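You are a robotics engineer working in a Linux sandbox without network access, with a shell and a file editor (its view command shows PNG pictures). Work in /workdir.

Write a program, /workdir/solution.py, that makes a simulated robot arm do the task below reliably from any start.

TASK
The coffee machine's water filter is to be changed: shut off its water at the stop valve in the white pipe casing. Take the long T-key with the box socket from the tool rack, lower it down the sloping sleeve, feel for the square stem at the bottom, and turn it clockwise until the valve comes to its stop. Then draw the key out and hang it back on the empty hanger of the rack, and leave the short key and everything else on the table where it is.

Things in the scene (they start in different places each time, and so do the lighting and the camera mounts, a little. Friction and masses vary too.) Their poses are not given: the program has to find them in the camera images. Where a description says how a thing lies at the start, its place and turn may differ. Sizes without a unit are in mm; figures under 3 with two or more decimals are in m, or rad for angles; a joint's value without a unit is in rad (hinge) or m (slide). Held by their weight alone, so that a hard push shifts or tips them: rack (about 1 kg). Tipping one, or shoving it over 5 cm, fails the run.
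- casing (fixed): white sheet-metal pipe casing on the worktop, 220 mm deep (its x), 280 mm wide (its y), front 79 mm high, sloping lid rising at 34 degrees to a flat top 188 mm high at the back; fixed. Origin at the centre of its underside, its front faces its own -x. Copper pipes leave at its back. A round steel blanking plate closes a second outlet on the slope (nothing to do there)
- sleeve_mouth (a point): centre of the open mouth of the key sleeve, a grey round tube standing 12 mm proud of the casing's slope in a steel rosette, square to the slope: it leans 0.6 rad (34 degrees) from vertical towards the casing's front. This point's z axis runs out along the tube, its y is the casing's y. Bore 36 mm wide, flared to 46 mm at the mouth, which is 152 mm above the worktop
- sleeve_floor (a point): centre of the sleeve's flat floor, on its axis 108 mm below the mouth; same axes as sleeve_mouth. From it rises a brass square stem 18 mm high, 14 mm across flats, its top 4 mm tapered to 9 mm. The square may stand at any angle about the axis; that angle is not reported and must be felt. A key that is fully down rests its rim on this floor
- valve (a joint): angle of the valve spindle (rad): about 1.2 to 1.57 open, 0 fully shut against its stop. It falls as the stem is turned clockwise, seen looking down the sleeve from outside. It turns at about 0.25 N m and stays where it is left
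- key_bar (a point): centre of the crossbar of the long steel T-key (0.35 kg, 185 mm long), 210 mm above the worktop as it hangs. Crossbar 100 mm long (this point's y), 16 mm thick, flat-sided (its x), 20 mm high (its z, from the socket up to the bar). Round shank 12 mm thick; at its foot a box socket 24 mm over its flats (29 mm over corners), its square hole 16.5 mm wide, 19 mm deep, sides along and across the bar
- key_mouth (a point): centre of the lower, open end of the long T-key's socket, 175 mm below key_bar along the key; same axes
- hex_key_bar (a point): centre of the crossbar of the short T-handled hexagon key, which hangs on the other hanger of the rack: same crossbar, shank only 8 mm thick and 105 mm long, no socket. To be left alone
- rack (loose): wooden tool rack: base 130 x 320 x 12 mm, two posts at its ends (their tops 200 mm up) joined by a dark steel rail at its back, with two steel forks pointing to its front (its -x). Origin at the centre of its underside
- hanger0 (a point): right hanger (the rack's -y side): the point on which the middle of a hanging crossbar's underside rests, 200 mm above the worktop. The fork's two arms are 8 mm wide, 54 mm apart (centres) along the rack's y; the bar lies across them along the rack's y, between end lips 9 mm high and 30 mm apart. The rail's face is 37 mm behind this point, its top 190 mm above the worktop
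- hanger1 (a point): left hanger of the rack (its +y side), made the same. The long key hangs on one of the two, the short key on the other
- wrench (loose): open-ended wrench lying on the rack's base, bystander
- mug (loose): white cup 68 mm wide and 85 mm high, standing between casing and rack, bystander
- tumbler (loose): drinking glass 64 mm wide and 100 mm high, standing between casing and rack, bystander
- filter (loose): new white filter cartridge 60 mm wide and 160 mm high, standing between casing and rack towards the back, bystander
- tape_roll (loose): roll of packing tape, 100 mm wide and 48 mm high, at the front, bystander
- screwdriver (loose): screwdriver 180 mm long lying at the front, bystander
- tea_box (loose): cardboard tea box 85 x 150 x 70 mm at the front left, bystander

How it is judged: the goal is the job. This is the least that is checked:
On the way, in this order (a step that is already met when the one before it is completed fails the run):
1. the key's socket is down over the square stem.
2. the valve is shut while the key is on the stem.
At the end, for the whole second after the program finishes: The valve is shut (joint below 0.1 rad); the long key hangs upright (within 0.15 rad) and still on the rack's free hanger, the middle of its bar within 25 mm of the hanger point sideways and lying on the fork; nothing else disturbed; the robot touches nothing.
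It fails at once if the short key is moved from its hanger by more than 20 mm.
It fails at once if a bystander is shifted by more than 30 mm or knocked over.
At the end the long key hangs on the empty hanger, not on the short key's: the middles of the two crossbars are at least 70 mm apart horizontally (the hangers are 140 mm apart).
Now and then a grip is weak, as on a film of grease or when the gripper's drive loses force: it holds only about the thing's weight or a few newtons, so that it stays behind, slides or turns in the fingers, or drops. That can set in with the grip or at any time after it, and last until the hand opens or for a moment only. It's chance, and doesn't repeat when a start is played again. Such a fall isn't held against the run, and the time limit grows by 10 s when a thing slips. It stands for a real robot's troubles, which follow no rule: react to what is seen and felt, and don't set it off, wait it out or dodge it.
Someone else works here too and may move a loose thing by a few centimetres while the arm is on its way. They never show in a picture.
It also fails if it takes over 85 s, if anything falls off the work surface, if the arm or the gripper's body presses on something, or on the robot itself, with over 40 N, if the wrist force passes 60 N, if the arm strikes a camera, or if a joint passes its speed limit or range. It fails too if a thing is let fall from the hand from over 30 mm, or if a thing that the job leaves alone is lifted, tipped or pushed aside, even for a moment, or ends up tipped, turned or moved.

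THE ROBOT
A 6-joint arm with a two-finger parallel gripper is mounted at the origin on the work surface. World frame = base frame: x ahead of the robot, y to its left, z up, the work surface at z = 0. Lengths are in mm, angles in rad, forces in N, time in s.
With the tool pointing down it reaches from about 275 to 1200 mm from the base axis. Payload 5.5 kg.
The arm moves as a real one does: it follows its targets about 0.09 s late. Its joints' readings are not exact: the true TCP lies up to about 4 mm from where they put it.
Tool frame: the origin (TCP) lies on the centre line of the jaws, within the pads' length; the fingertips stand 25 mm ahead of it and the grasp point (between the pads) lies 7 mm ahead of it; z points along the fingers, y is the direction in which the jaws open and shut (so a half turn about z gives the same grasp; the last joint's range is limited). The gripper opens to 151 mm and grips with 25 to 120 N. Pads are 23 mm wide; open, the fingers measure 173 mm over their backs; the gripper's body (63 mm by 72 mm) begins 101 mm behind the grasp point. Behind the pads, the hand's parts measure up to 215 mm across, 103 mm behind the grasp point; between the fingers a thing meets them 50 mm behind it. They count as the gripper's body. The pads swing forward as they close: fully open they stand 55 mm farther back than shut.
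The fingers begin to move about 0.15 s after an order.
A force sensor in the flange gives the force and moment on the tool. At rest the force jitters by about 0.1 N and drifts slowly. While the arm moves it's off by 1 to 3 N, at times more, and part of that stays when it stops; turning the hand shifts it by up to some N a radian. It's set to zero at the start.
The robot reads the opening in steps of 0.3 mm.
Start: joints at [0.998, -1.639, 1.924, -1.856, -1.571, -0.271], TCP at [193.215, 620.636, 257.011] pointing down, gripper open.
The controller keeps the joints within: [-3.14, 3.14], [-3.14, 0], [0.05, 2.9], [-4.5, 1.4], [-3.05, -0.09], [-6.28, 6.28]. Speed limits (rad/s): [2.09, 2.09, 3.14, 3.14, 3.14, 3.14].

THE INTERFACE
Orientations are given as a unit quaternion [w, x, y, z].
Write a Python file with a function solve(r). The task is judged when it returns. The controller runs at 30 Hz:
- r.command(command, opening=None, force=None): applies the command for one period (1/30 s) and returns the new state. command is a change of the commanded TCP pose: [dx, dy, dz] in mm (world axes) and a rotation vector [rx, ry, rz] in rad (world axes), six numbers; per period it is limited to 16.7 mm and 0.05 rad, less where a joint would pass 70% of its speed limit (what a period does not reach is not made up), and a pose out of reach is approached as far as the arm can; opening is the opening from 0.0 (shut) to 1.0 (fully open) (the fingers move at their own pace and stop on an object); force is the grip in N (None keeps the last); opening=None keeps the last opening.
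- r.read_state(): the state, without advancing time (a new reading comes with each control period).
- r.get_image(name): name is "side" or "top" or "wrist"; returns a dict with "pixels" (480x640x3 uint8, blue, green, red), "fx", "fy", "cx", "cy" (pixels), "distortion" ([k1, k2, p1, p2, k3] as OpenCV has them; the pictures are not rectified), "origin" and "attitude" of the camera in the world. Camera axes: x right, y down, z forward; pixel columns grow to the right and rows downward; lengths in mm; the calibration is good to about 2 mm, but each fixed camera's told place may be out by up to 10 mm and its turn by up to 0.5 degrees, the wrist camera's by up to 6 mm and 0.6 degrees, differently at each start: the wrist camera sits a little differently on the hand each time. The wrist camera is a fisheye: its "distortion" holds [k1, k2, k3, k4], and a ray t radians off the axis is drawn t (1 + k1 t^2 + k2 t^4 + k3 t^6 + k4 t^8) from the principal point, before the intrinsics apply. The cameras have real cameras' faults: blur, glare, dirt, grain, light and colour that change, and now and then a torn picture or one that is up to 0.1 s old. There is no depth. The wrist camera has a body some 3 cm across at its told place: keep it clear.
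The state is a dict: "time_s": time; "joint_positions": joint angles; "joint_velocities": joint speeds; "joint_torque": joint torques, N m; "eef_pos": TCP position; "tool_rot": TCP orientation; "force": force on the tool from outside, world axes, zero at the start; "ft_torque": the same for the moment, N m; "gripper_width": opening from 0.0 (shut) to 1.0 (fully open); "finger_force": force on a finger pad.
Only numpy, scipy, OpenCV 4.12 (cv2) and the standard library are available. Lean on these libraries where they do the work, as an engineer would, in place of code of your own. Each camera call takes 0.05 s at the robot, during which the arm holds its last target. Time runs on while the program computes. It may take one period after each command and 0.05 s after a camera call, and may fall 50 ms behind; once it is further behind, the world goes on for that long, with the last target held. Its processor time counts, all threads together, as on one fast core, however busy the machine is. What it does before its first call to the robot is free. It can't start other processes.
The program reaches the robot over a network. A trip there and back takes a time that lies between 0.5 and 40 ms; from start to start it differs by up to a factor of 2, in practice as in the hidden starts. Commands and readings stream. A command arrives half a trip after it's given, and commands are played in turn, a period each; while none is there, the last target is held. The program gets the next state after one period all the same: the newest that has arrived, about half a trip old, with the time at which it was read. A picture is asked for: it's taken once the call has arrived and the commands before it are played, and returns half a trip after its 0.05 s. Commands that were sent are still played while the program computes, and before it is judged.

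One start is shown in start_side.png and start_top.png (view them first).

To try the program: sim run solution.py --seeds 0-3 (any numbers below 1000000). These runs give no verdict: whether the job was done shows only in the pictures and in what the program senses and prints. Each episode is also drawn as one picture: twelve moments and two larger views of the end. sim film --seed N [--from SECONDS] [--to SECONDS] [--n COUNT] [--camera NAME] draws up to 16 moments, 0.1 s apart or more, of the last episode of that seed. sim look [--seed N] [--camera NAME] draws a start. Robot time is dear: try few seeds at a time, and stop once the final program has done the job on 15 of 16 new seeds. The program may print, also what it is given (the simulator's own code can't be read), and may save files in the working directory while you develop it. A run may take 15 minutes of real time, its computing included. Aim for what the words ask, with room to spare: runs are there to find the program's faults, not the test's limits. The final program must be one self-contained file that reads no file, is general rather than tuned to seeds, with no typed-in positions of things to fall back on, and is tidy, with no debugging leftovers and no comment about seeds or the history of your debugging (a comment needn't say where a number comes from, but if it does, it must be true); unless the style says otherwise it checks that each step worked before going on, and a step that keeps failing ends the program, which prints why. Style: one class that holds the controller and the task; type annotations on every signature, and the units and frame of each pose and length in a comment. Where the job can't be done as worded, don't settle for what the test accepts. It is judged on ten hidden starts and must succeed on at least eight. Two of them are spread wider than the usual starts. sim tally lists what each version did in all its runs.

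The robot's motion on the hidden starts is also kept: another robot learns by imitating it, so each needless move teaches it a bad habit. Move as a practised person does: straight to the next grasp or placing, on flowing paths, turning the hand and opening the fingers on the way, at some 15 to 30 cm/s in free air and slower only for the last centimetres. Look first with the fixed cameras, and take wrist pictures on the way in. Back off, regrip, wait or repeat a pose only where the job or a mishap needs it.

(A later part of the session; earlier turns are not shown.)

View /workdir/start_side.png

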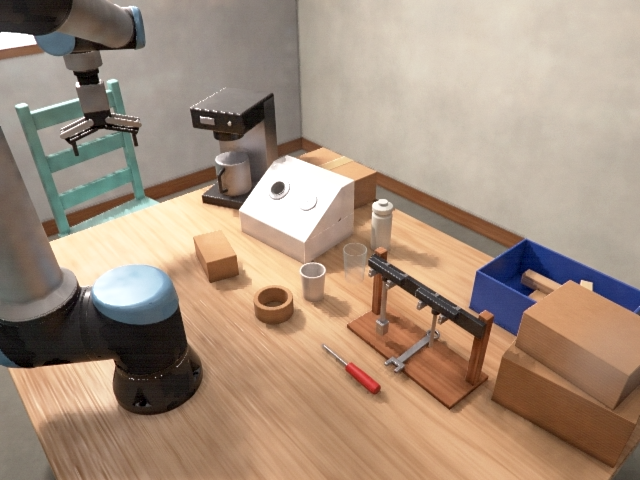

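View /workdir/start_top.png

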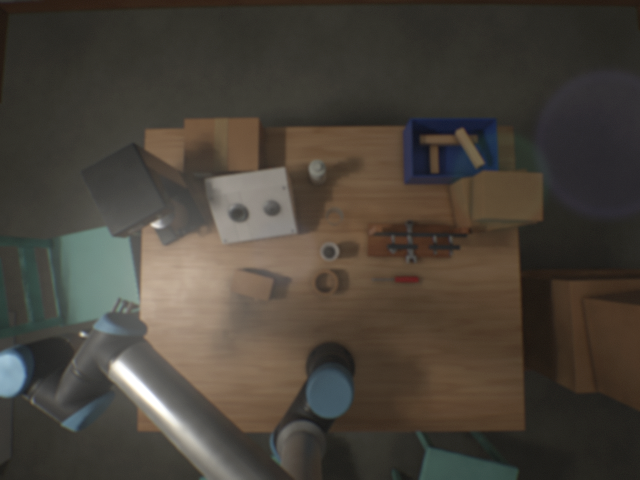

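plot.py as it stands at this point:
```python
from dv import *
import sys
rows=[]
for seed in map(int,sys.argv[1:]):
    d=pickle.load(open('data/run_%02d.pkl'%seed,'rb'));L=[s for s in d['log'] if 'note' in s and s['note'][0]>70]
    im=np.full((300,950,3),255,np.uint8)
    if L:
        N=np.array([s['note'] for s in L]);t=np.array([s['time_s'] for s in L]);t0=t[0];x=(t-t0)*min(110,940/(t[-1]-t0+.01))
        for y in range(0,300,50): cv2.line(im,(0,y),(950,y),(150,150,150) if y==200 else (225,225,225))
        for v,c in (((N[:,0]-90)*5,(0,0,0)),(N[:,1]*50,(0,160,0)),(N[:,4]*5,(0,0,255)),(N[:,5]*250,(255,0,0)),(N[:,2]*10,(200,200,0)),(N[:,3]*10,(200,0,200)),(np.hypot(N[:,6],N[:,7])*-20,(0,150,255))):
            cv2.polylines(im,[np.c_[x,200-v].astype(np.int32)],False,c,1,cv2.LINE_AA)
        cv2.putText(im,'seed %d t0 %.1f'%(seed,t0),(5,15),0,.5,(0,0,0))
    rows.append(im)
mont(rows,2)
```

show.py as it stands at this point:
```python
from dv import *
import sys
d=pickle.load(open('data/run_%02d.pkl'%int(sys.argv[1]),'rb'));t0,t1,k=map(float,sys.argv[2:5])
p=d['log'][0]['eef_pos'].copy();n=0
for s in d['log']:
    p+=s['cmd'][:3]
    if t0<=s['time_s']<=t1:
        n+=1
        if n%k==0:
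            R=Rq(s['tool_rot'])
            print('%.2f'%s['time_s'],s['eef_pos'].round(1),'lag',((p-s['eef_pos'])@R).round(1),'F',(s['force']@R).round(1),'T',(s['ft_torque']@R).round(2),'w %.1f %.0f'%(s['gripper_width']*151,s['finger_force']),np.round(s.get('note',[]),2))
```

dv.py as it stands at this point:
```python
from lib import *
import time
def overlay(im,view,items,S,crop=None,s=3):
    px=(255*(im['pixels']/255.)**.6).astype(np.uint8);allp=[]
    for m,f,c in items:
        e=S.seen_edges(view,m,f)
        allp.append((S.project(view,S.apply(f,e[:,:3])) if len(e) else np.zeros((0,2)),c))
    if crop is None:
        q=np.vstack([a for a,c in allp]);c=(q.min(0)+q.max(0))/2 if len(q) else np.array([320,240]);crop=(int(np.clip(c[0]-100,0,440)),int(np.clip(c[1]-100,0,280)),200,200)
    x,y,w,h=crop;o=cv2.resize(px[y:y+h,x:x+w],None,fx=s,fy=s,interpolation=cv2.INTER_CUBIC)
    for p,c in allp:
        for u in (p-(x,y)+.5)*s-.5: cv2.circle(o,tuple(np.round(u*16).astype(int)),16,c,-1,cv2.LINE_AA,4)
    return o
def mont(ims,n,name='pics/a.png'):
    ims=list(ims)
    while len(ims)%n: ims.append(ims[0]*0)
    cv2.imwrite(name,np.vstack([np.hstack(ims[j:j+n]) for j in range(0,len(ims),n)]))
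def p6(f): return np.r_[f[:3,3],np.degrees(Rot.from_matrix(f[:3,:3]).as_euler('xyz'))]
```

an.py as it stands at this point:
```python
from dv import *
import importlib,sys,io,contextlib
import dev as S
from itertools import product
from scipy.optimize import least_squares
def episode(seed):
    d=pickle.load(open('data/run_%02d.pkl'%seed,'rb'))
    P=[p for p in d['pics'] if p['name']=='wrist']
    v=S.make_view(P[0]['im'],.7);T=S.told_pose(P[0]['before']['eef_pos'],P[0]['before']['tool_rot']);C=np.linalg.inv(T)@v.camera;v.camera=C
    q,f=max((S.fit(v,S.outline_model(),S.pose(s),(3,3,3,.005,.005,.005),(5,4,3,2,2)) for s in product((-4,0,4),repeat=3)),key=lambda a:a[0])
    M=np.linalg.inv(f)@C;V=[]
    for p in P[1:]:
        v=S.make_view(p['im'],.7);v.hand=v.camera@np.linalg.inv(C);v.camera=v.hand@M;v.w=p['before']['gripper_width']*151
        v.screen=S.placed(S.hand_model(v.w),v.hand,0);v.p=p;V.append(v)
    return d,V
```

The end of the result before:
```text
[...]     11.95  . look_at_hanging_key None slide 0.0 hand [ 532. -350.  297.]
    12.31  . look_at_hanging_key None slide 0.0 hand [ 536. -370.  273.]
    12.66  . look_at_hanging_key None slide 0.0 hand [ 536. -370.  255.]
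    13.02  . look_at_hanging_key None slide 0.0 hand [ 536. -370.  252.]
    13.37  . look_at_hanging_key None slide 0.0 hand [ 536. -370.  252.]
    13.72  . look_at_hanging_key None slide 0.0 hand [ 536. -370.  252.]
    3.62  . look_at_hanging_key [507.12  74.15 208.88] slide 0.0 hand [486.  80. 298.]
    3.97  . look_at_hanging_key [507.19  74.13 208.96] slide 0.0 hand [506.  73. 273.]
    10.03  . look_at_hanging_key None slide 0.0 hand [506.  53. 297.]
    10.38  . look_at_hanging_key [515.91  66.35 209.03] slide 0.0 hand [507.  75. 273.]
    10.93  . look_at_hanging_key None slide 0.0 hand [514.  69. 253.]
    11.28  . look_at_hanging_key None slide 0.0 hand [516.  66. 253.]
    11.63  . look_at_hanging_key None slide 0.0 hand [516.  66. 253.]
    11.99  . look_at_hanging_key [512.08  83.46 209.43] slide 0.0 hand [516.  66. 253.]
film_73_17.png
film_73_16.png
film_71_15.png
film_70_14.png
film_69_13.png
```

```bash
cd /workdir; python3 plot.py 13 14; python3 show.py 13 13.2 18.6 4 | cut -c1-6,26-; python3 - <<'E'
from dv import *
A=[]
for s in (13,16,17):
    d=pickle.load(open('data/run_%02d.pkl'%s,'rb'));A+=[p['im']['pixels'] for p in d['pics'][-3:]]
mont(A,3,'pics/b.png')
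E
```

View /workdir/pics/a.png

View /workdir/pics/b.png

```text
13.30  lag [-0.   0.7  0.4] F [-2.1 -5.9  3.5] T [2.71 0.03 0.14] w 11.8 101 [92.83  0.    0.    0.    0.96 -0.    0.    0.  ]
13.43  lag [-0.   0.7  0.4] F [-2.4 -6.2  3.8] T [2.7  0.04 0.12] w 11.8 101 [93.76  0.    0.    0.    0.55 -0.    0.    0.  ]
13.57  lag [-0.   0.7  0.4] F [-2.2 -6.1  3.6] T [2.72 0.   0.14] w 11.8 102 [94.69  0.    0.    0.    0.37  0.01  0.    0.  ]
13.70  lag [0.  0.6 0.5] F [-2.5 -5.6  2.8] T [ 2.6  -0.2   0.14] w 11.8 102 [95.68  0.    0.    0.    0.8   0.01  0.    0.  ]
13.83  lag [0.  0.5 0.9] F [-2.9 -5.7  1.3] T [ 2.6  -0.37  0.12] w 11.8 102 [96.98  0.    0.03 -0.05  1.99  0.01  0.    0.  ]
13.97  lag [-0.   0.6  0.5] F [-2.8 -5.4  3.5] T [ 2.28 -0.53  0.12] w 11.8 102 [97.8   0.04  0.13 -0.22  0.52  0.    0.    0.  ]
14.10  lag [-0.1  0.6  1.5] F [-3.2 -6.   2.4] T [ 2.47 -0.59  0.11] w 11.8 102 [99.91  0.05  0.32 -0.48  1.59  0.01  0.    0.  ]
14.23  lag [-0.1  0.5  1. ] F [-2.9 -6.1  1.2] T [ 2.6  -0.52  0.07] w 11.8 102 [101.35   0.07   0.4   -0.67   2.13   0.05   0.     0.  ]
14.37  lag [-0.   0.3  0.3] F [-2.6 -5.9 -1.3] T [ 2.72 -0.5  -0.01] w 11.8 103 [101.89   0.1    0.42  -0.78   4.35   0.11   0.     0.  ]
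14.50  lag [ 0.   0.3 -0. ] F [-2.3 -5.8 -0.3] T [ 2.6  -0.57 -0.13] w 11.8 102 [101.98   0.18   0.42  -0.82   5.43   0.2    0.     0.  ]
14.63  lag [0.  0.3 0. ] F [-3.2 -5.4 -0.1] T [ 2.46 -0.82 -0.18] w 11.8 102 [102.11   0.29   0.44  -0.87   3.69   0.29   0.     0.  ]
14.77  lag [0.  0.2 0.1] F [-2.9 -5.  -2.7] T [ 2.44 -1.12 -0.2 ] w 11.8 103 [102.25   0.39   0.46  -0.96   6.12   0.31   0.     0.  ]
14.90  lag [0.  0.1 0. ] F [-3.3 -6.1 -3.6] T [ 2.41 -1.42 -0.16] w 11.8 103 [102.25   0.5    0.47  -1.06   8.2    0.33   0.     0.  ]
15.03  lag [ 0.   0.1 -0. ] F [-3.3 -5.  -3. ] T [ 2.11 -1.67 -0.18] w 11.8 103 [102.21   0.61   0.47  -1.17   7.21   0.32   0.     0.  ]
15.17  lag [ 0.   0.1 -0. ] F [-3.4 -4.5 -3.1] T [ 1.88 -1.87 -0.21] w 11.8 103 [102.2    0.71   0.5   -1.32   6.81   0.32   0.     0.  ]
15.30  lag [0.  0.2 0. ] F [-3.4 -3.8 -2.6] T [ 1.67 -2.04 -0.22] w 11.8 103 [102.22   0.82   0.54  -1.47   6.61   0.34   0.     0.  ]
15.43  lag [0.  0.1 0. ] F [-3.2 -4.  -2.9] T [ 1.48 -2.24 -0.22] w 11.8 103 [102.23   0.93   0.58  -1.61   7.08   0.35   0.     0.  ]
15.57  lag [ 0.1  0.1 -0. ] F [-4.3 -3.5 -2.8] T [ 1.22 -2.41 -0.21] w 11.8 103 [102.23   1.03   0.6   -1.76   6.7    0.35   0.     0.  ]
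15.70  lag [0.1 0.1 0. ] F [-3.5 -3.1 -2.7] T [ 0.97 -2.53 -0.21] w 11.8 103 [102.25   1.14   0.62  -1.93   6.75   0.34   0.     0.  ]
15.83  lag [ 0.1  0.1 -0. ] F [-3.2 -3.  -3.6] T [ 0.72 -2.69 -0.19] w 11.8 103 [102.25   1.25   0.63  -2.07   7.01   0.36   0.     0.  ]
15.97  lag [ 0.1  0.1 -0. ] F [-3.5 -3.1 -3. ] T [ 0.43 -2.78 -0.22] w 11.8 103 [102.23   1.35   0.62  -2.23   7.51   0.35   0.     0.  ]
16.10  lag [ 0.1  0.1 -0. ] F [-2.7 -2.2 -3. ] T [ 0.17 -2.83 -0.22] w 11.8 103 [102.22   1.46   0.61  -2.39   7.37   0.35   0.     0.  ]
16.23  lag [ 0.1  0.1 -0. ] F [-3.7 -2.  -3. ] T [-0.11 -2.86 -0.2 ] w 11.8 103 [102.21   1.57   0.58  -2.53   6.73   0.35   0.     0.  ]
16.37  lag [ 0.1  0.1 -0. ] F [-2.6 -2.  -2.4] T [-0.39 -2.82 -0.28] w 11.8 103 [102.22   1.67   0.55  -2.66   6.74   0.37   0.     0.  ]
16.50  lag [ 0.4  0.  -0.1] F [-2.1 -2.4  1.8] T [-0.63 -2.66 -0.37] w 11.8 102 [102.28   1.78   0.53  -2.76   3.77   0.5    0.     0.  ]
16.63  lag [ 0.6 -0.1  0.2] F [-1.3 -2.   6.8] T [-0.85 -2.42 -0.3 ] w 11.8 101 [102.75   1.87   0.53  -2.83   2.49   0.38   0.     0.  ]
16.77  lag [ 0.5 -0.1  1. ] F [-2.2 -1.1 -4.3] T [-1.26 -2.68 -0.17] w 11.8 103 [104.12   1.9    0.57  -2.92   1.87   0.3    0.     0.  ]
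16.90  lag [-0.2  0.2 -0.6] F [-2.5 -1.5  5.8] T [-1.15 -2.98 -0.12] w 11.8 103 [103.34   1.94   0.34  -3.12  20.56   0.25   0.     0.  ]
17.03  lag [ 0.4 -0.1 -0.5] F [-1.8 -1.9  1.4] T [-1.14 -2.42 -0.02] w 11.8 103 [103.     2.04   0.27  -3.16   0.81   0.19   0.     0.  ]
17.17  lag [ 0.5 -0.3 -0.3] F [-1.5 -2.   3.3] T [-1.37 -2.27  0.25] w 11.8 103 [103.     2.16   0.27  -3.16   1.48  -0.01   0.     0.  ]
17.30  lag [ 0.4 -0.3 -0.2] F [-1.2 -1.9  2.6] T [-1.75 -2.14  0.39] w 11.8 103 [103.     2.28   0.27  -3.16   2.3   -0.21   0.     0.  ]
17.43  lag [ 0.4 -0.4 -0.2] F [-0.8 -1.3  0.7] T [-2.1  -2.05  0.32] w 11.8 103 [103.     2.4    0.27  -3.18   2.96  -0.22   0.     0.  ]
17.57  lag [ 0.4 -0.4 -0.3] F [-0.6 -1.4  2.9] T [-2.27 -1.77  0.2 ] w 11.8 103 [103.     2.52   0.23  -3.23   2.32  -0.13   0.     0.  ]
17.70  lag [ 0.4 -0.6 -0.4] F [-0.2 -1.5  4.8] T [-2.36 -1.51  0.12] w 11.8 103 [103.     2.64   0.23  -3.23   0.26   0.01   0.     0.  ]
17.83  lag [ 0.3 -0.6 -0.3] F [-0.8 -0.8  3.5] T [-2.39 -1.25  0.09] w 11.8 103 [103.     2.76   0.23  -3.23  -0.38   0.03   0.     0.  ]
17.97  lag [ 0.3 -0.7 -0.3] F [-0.1 -1.6  3.9] T [-2.52 -0.96  0.12] w 11.8 103 [103.     2.88   0.23  -3.23   0.52   0.02   0.     0.  ]
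18.10  lag [ 0.2 -0.8 -0.4] F [ 1.  -1.9  4.6] T [-2.94 -0.58  0.15] w 11.8 103 [103.     3.     0.23  -3.23   0.07   0.01   0.     0.  ]
18.23  lag [ 0.2 -0.8 -0.4] F [ 0.5 -0.8  4.3] T [-3.15 -0.39 -0.06] w 11.8 103 [103.     3.12   0.14  -3.26  -0.12   0.05   0.     0.  ]
18.37  lag [ 0.1 -0.8 -0.4] F [ 0.7 -1.1  4.7] T [-3.1  -0.09 -0.32] w 11.8 103 [103.     3.13  -0.01  -3.27  -0.5    0.33   0.     0.  ]
18.50  lag [ 0.1 -0.8 -0.4] F [ 1.4 -1.6  5.2] T [-2.97 -0.15  0.01] w 11.8 103 [103.     3.03  -0.08  -3.26  -0.81   0.17   0.     0.  ]
```

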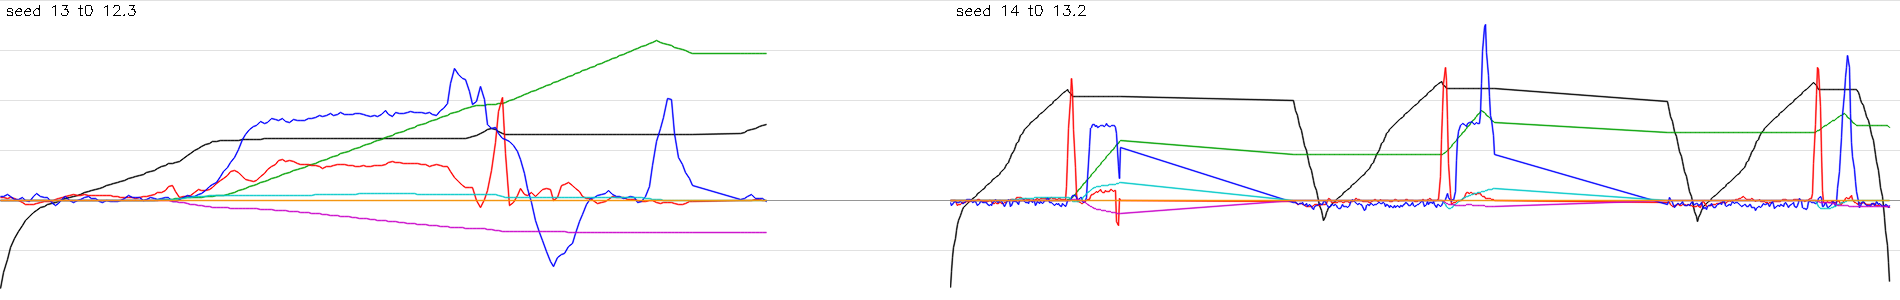

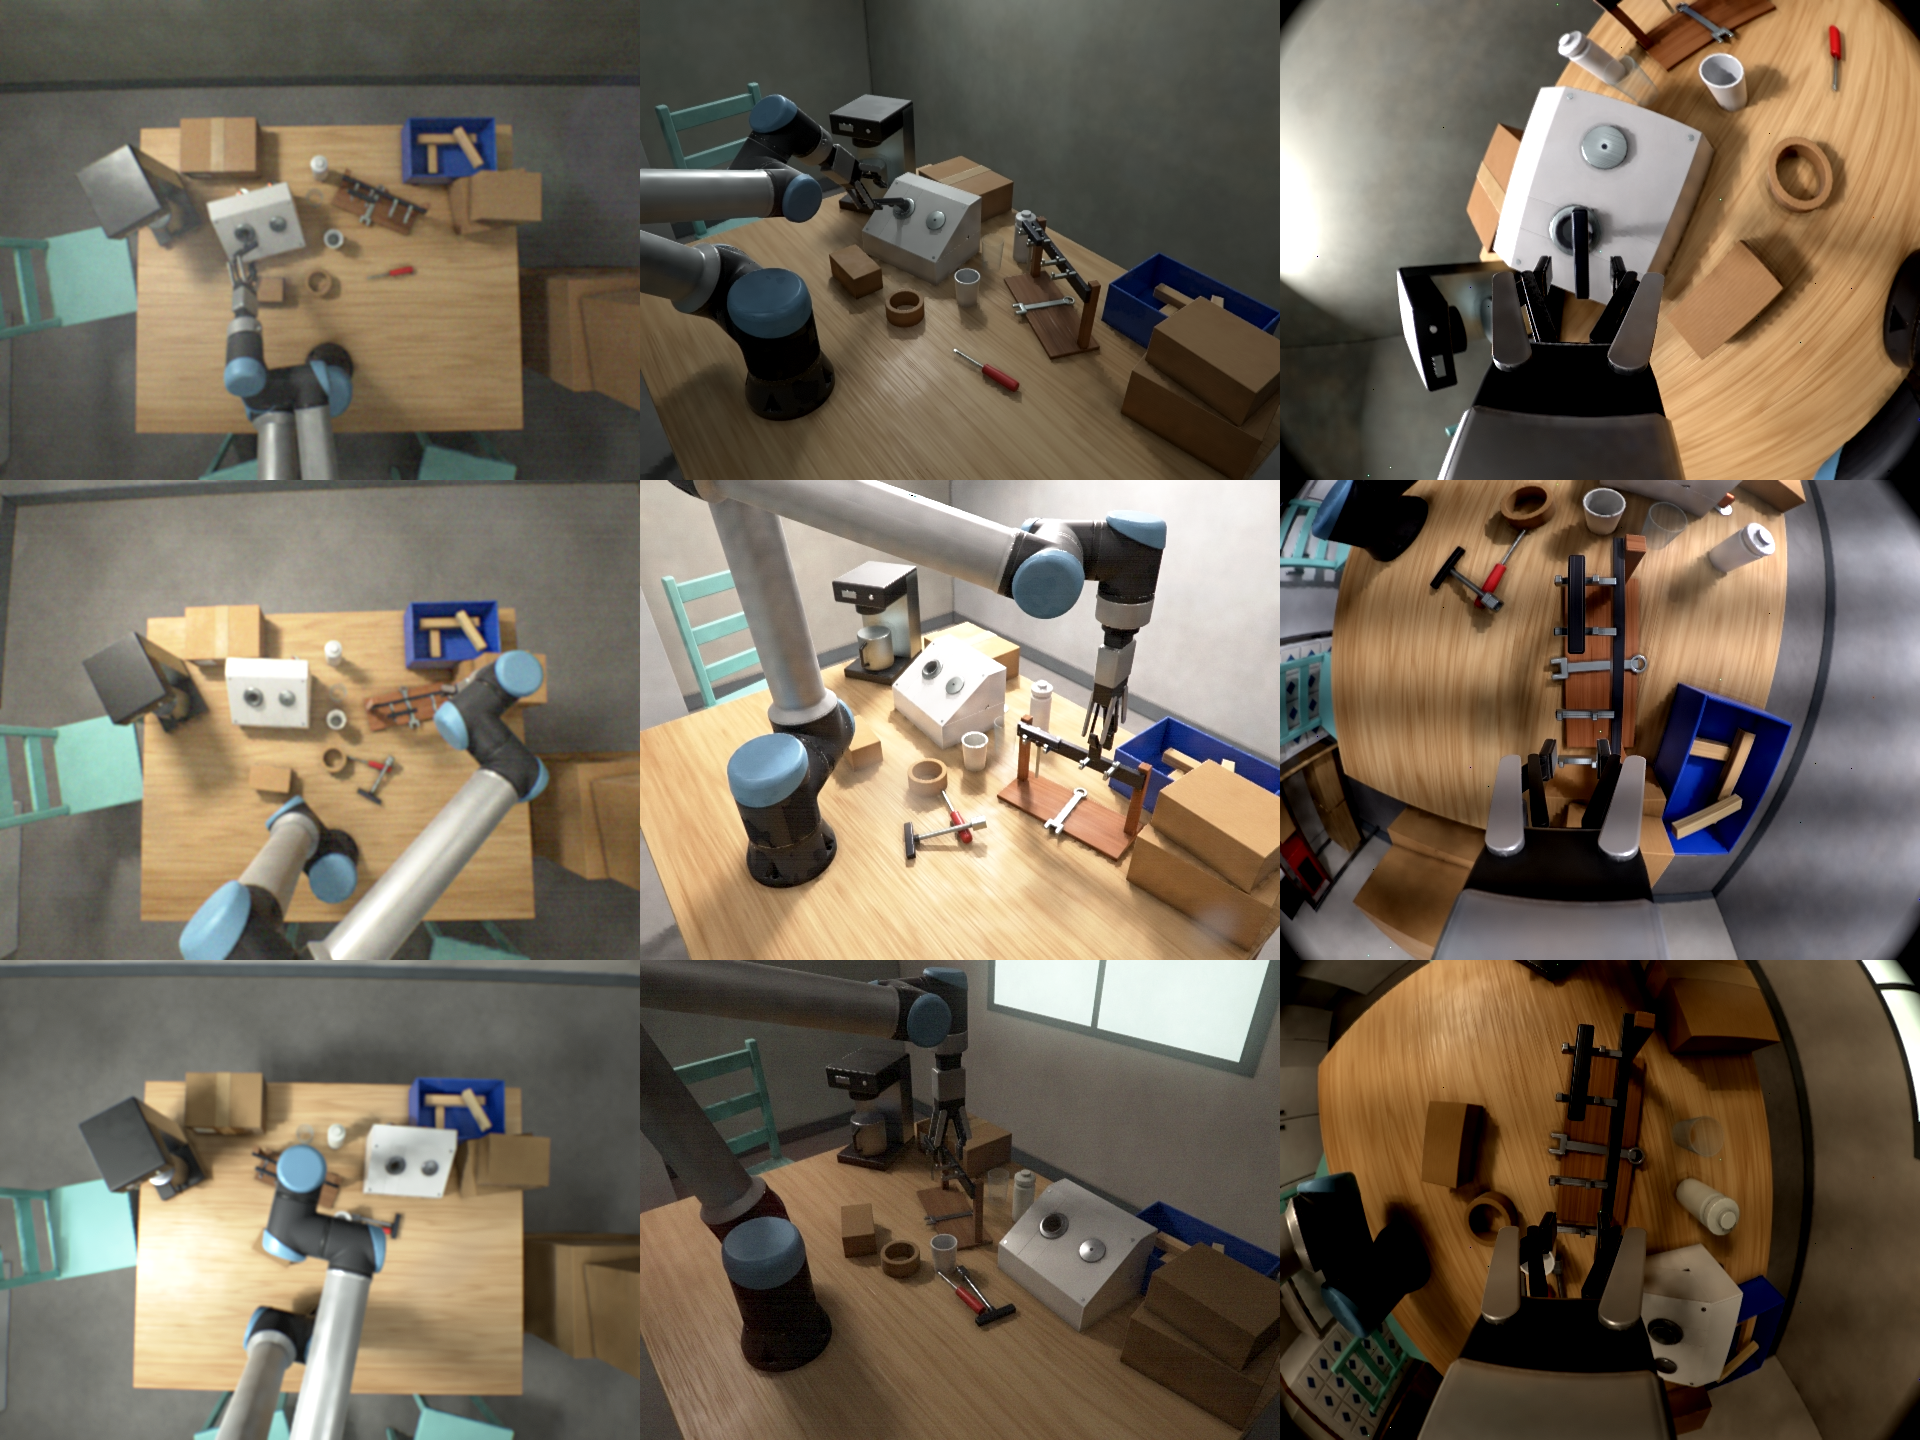

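```bash
cd /workdir; cat > t9.py <<'E'
from an import *
co=pickle.load(open('data/coarse.pkl','rb'))
LAB=[0,1,1,0,1,0,1,0,0,1,1,1,0,0,0,1,0,0,1,1,0,0,1,1,0,0,1,0,0,1]
for seed in list(range(18))+[28]:
    try:d,V=episode(seed)
    except: continue
    o=[]
    for v in V:
        if v.w<30 or v.hand[2,3]>300 or v.hand[2,2]>-.99:continue
        s,r=S.track(v,S.FULL_RACK,co[seed][1],54);h=r@S.pose(S.HANGING[LAB[seed]])
        if S.apart(h,v.hand)>30:continue
        v.screen=S.NOTHING;_,k=S.search(v,S.BAR,S.upright(h),(8,9),1,np.arange(-.12,.13,.04))[0];q,k=S.fit(v,S.BAR,k,(4,4,.3,.002,.002,.04),(3,2,2))
        o.append('%.2f/%.2f%s'%(q,S.match(v,S.BAR,k),(np.linalg.inv(h)@k)[:2,3].round().astype(int)))
    print(seed,*o)
A=[]
for seed in (13,14):
    d,V=episode(seed)
    for v in V:
        if v.w<20 or v.hand[2,2]<-.95:continue
        s,c=S.track(v,S.CASING,co[seed][0],42);sl=c@S.pose(S.MOUTH,(0,-.6,0));v.screen=S.NOTHING;o=[];it=[]
        hx=sl[:3,:3].T@v.hand[:3,0];sp=np.arctan2(hx[0],hx[1])
        for dp,col in ((93,(0,255,0)),(108,(0,0,255))):
            st=sl@S.pose((2.5,0,-dp),(0,-.15,0))@S.pose((0,0,175),(0,0,-sp));_,k=S.search(v,S.BAR,st,(18,18),1.5,np.arange(-.6,.61,.06))[0]
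            q,k=S.fit(v,S.BAR,k,(5,5,4,.02,.02,.05),(4,3,2,2));o.append('%.2f %s'%(q,(np.linalg.inv(sl)@k)[:3,3].round(1)));it.append((S.BAR,k,col))
        print(seed,'%.2f'%s,*o);A.append(overlay(v.p['im'],v,it,S,(250,180,100,150),4))
mont(A,5)
E
python3 t9.py
```

View /workdir/pics/a.png

```text
0 0.64/0.55[0 0] 0.94/0.78[0 0] 0.94/0.73[0 1] 0.96/0.76[0 1] 0.91/0.68[ 0 -1]
1 0.57/0.41[0 0] 0.82/0.57[ 0 -1] 0.86/0.59[0 3]
2 0.85/0.67[0 0] 0.91/0.74[0 0] 0.82/0.69[ 0 -1]
3 0.85/0.61[0 0] 0.90/0.67[0 0] 0.90/0.62[ 0 -5]
4 0.74/0.43[0 1] 0.92/0.79[0 0] 0.90/0.75[ 1 -2]
5 0.59/0.46[0 0] 0.88/0.66[0 0] 0.88/0.62[ 0 -1]
6 0.66/0.37[1 0] 0.87/0.64[ 0 -1] 0.89/0.69[0 2]
7 0.83/0.75[ 0 -1] 0.89/0.73[0 0] 0.91/0.66[ 0 -1]
8 0.78/0.60[ 0 -1] 0.88/0.73[0 0] 0.91/0.71[0 0]
9 0.96/0.66[0 0] 0.94/0.75[0 1] 0.97/0.72[0 0]
10 0.66/0.45[0 0] 0.90/0.71[-1  1] 0.92/0.72[ 0 -1]
11 0.83/0.63[0 1] 0.91/0.65[0 2] 0.93/0.64[0 0]
12 0.68/0.48[ 0 -1] 0.86/0.60[0 0] 0.85/0.57[ 0 -1]
13 0.62/0.46[0 2] 0.94/0.80[0 1]
14 0.90/0.66[1 0] 0.91/0.68[0 3]
16 0.65/0.41[0 0] 0.88/0.76[0 0] 0.36/0.04[-9  3] 0.30/0.07[-8  3] 0.31/0.12[-7  8] 0.33/0.14[-7 10] 0.37/0.17[-7 10] 0.34/0.13[-7 10] 0.36/0.14[-7  9]
17 0.76/0.61[ 0 -1] 0.88/0.67[ 0 -1] 0.32/0.09[-8  6] 0.47/0.19[11 -5] 0.37/0.14[-5  1] 0.36/0.18[-3  3] 0.45/0.20[ 1 10] 0.47/0.19[ 1 10] 0.37/0.13[-2  3]
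28 0.64/0.47[0 0] 0.92/0.74[0 1] 0.91/0.59[0 0]
13 0.63 0.71 [-21.3  -8.   77.6] 0.71 [-21.4  -0.3  64.7]
13 0.67 0.71 [-20.5  -6.6  76.2] 0.69 [-21.5   1.1  63. ]
13 0.64 0.70 [-21.1  -7.2  77.5] 0.70 [-22.1   0.9  63.2]
13 0.64 0.74 [-20.1  -6.   75.6] 0.73 [-20.8   1.8  62.5]
13 0.64 0.75 [-21.1  -8.1  78.2] 0.59 [-22.1   1.   62.2]
13 0.61 0.73 [-21.4  -7.5  77.6] 0.53 [-23.    0.8  62. ]
14 0.67 0.66 [-18.5   2.1  72.5] 0.69 [-22.8  -0.1  62. ]
14 0.71 0.79 [-18.8   2.1  73.6] 0.91 [-22.7  -1.3  62.1]
14 0.69 0.69 [-19.2   0.7  75.2] 0.76 [-24.1   1.1  64.4]
14 0.66 0.80 [-18.8   1.9  72.4] 0.91 [-22.8   1.4  62.1]
```

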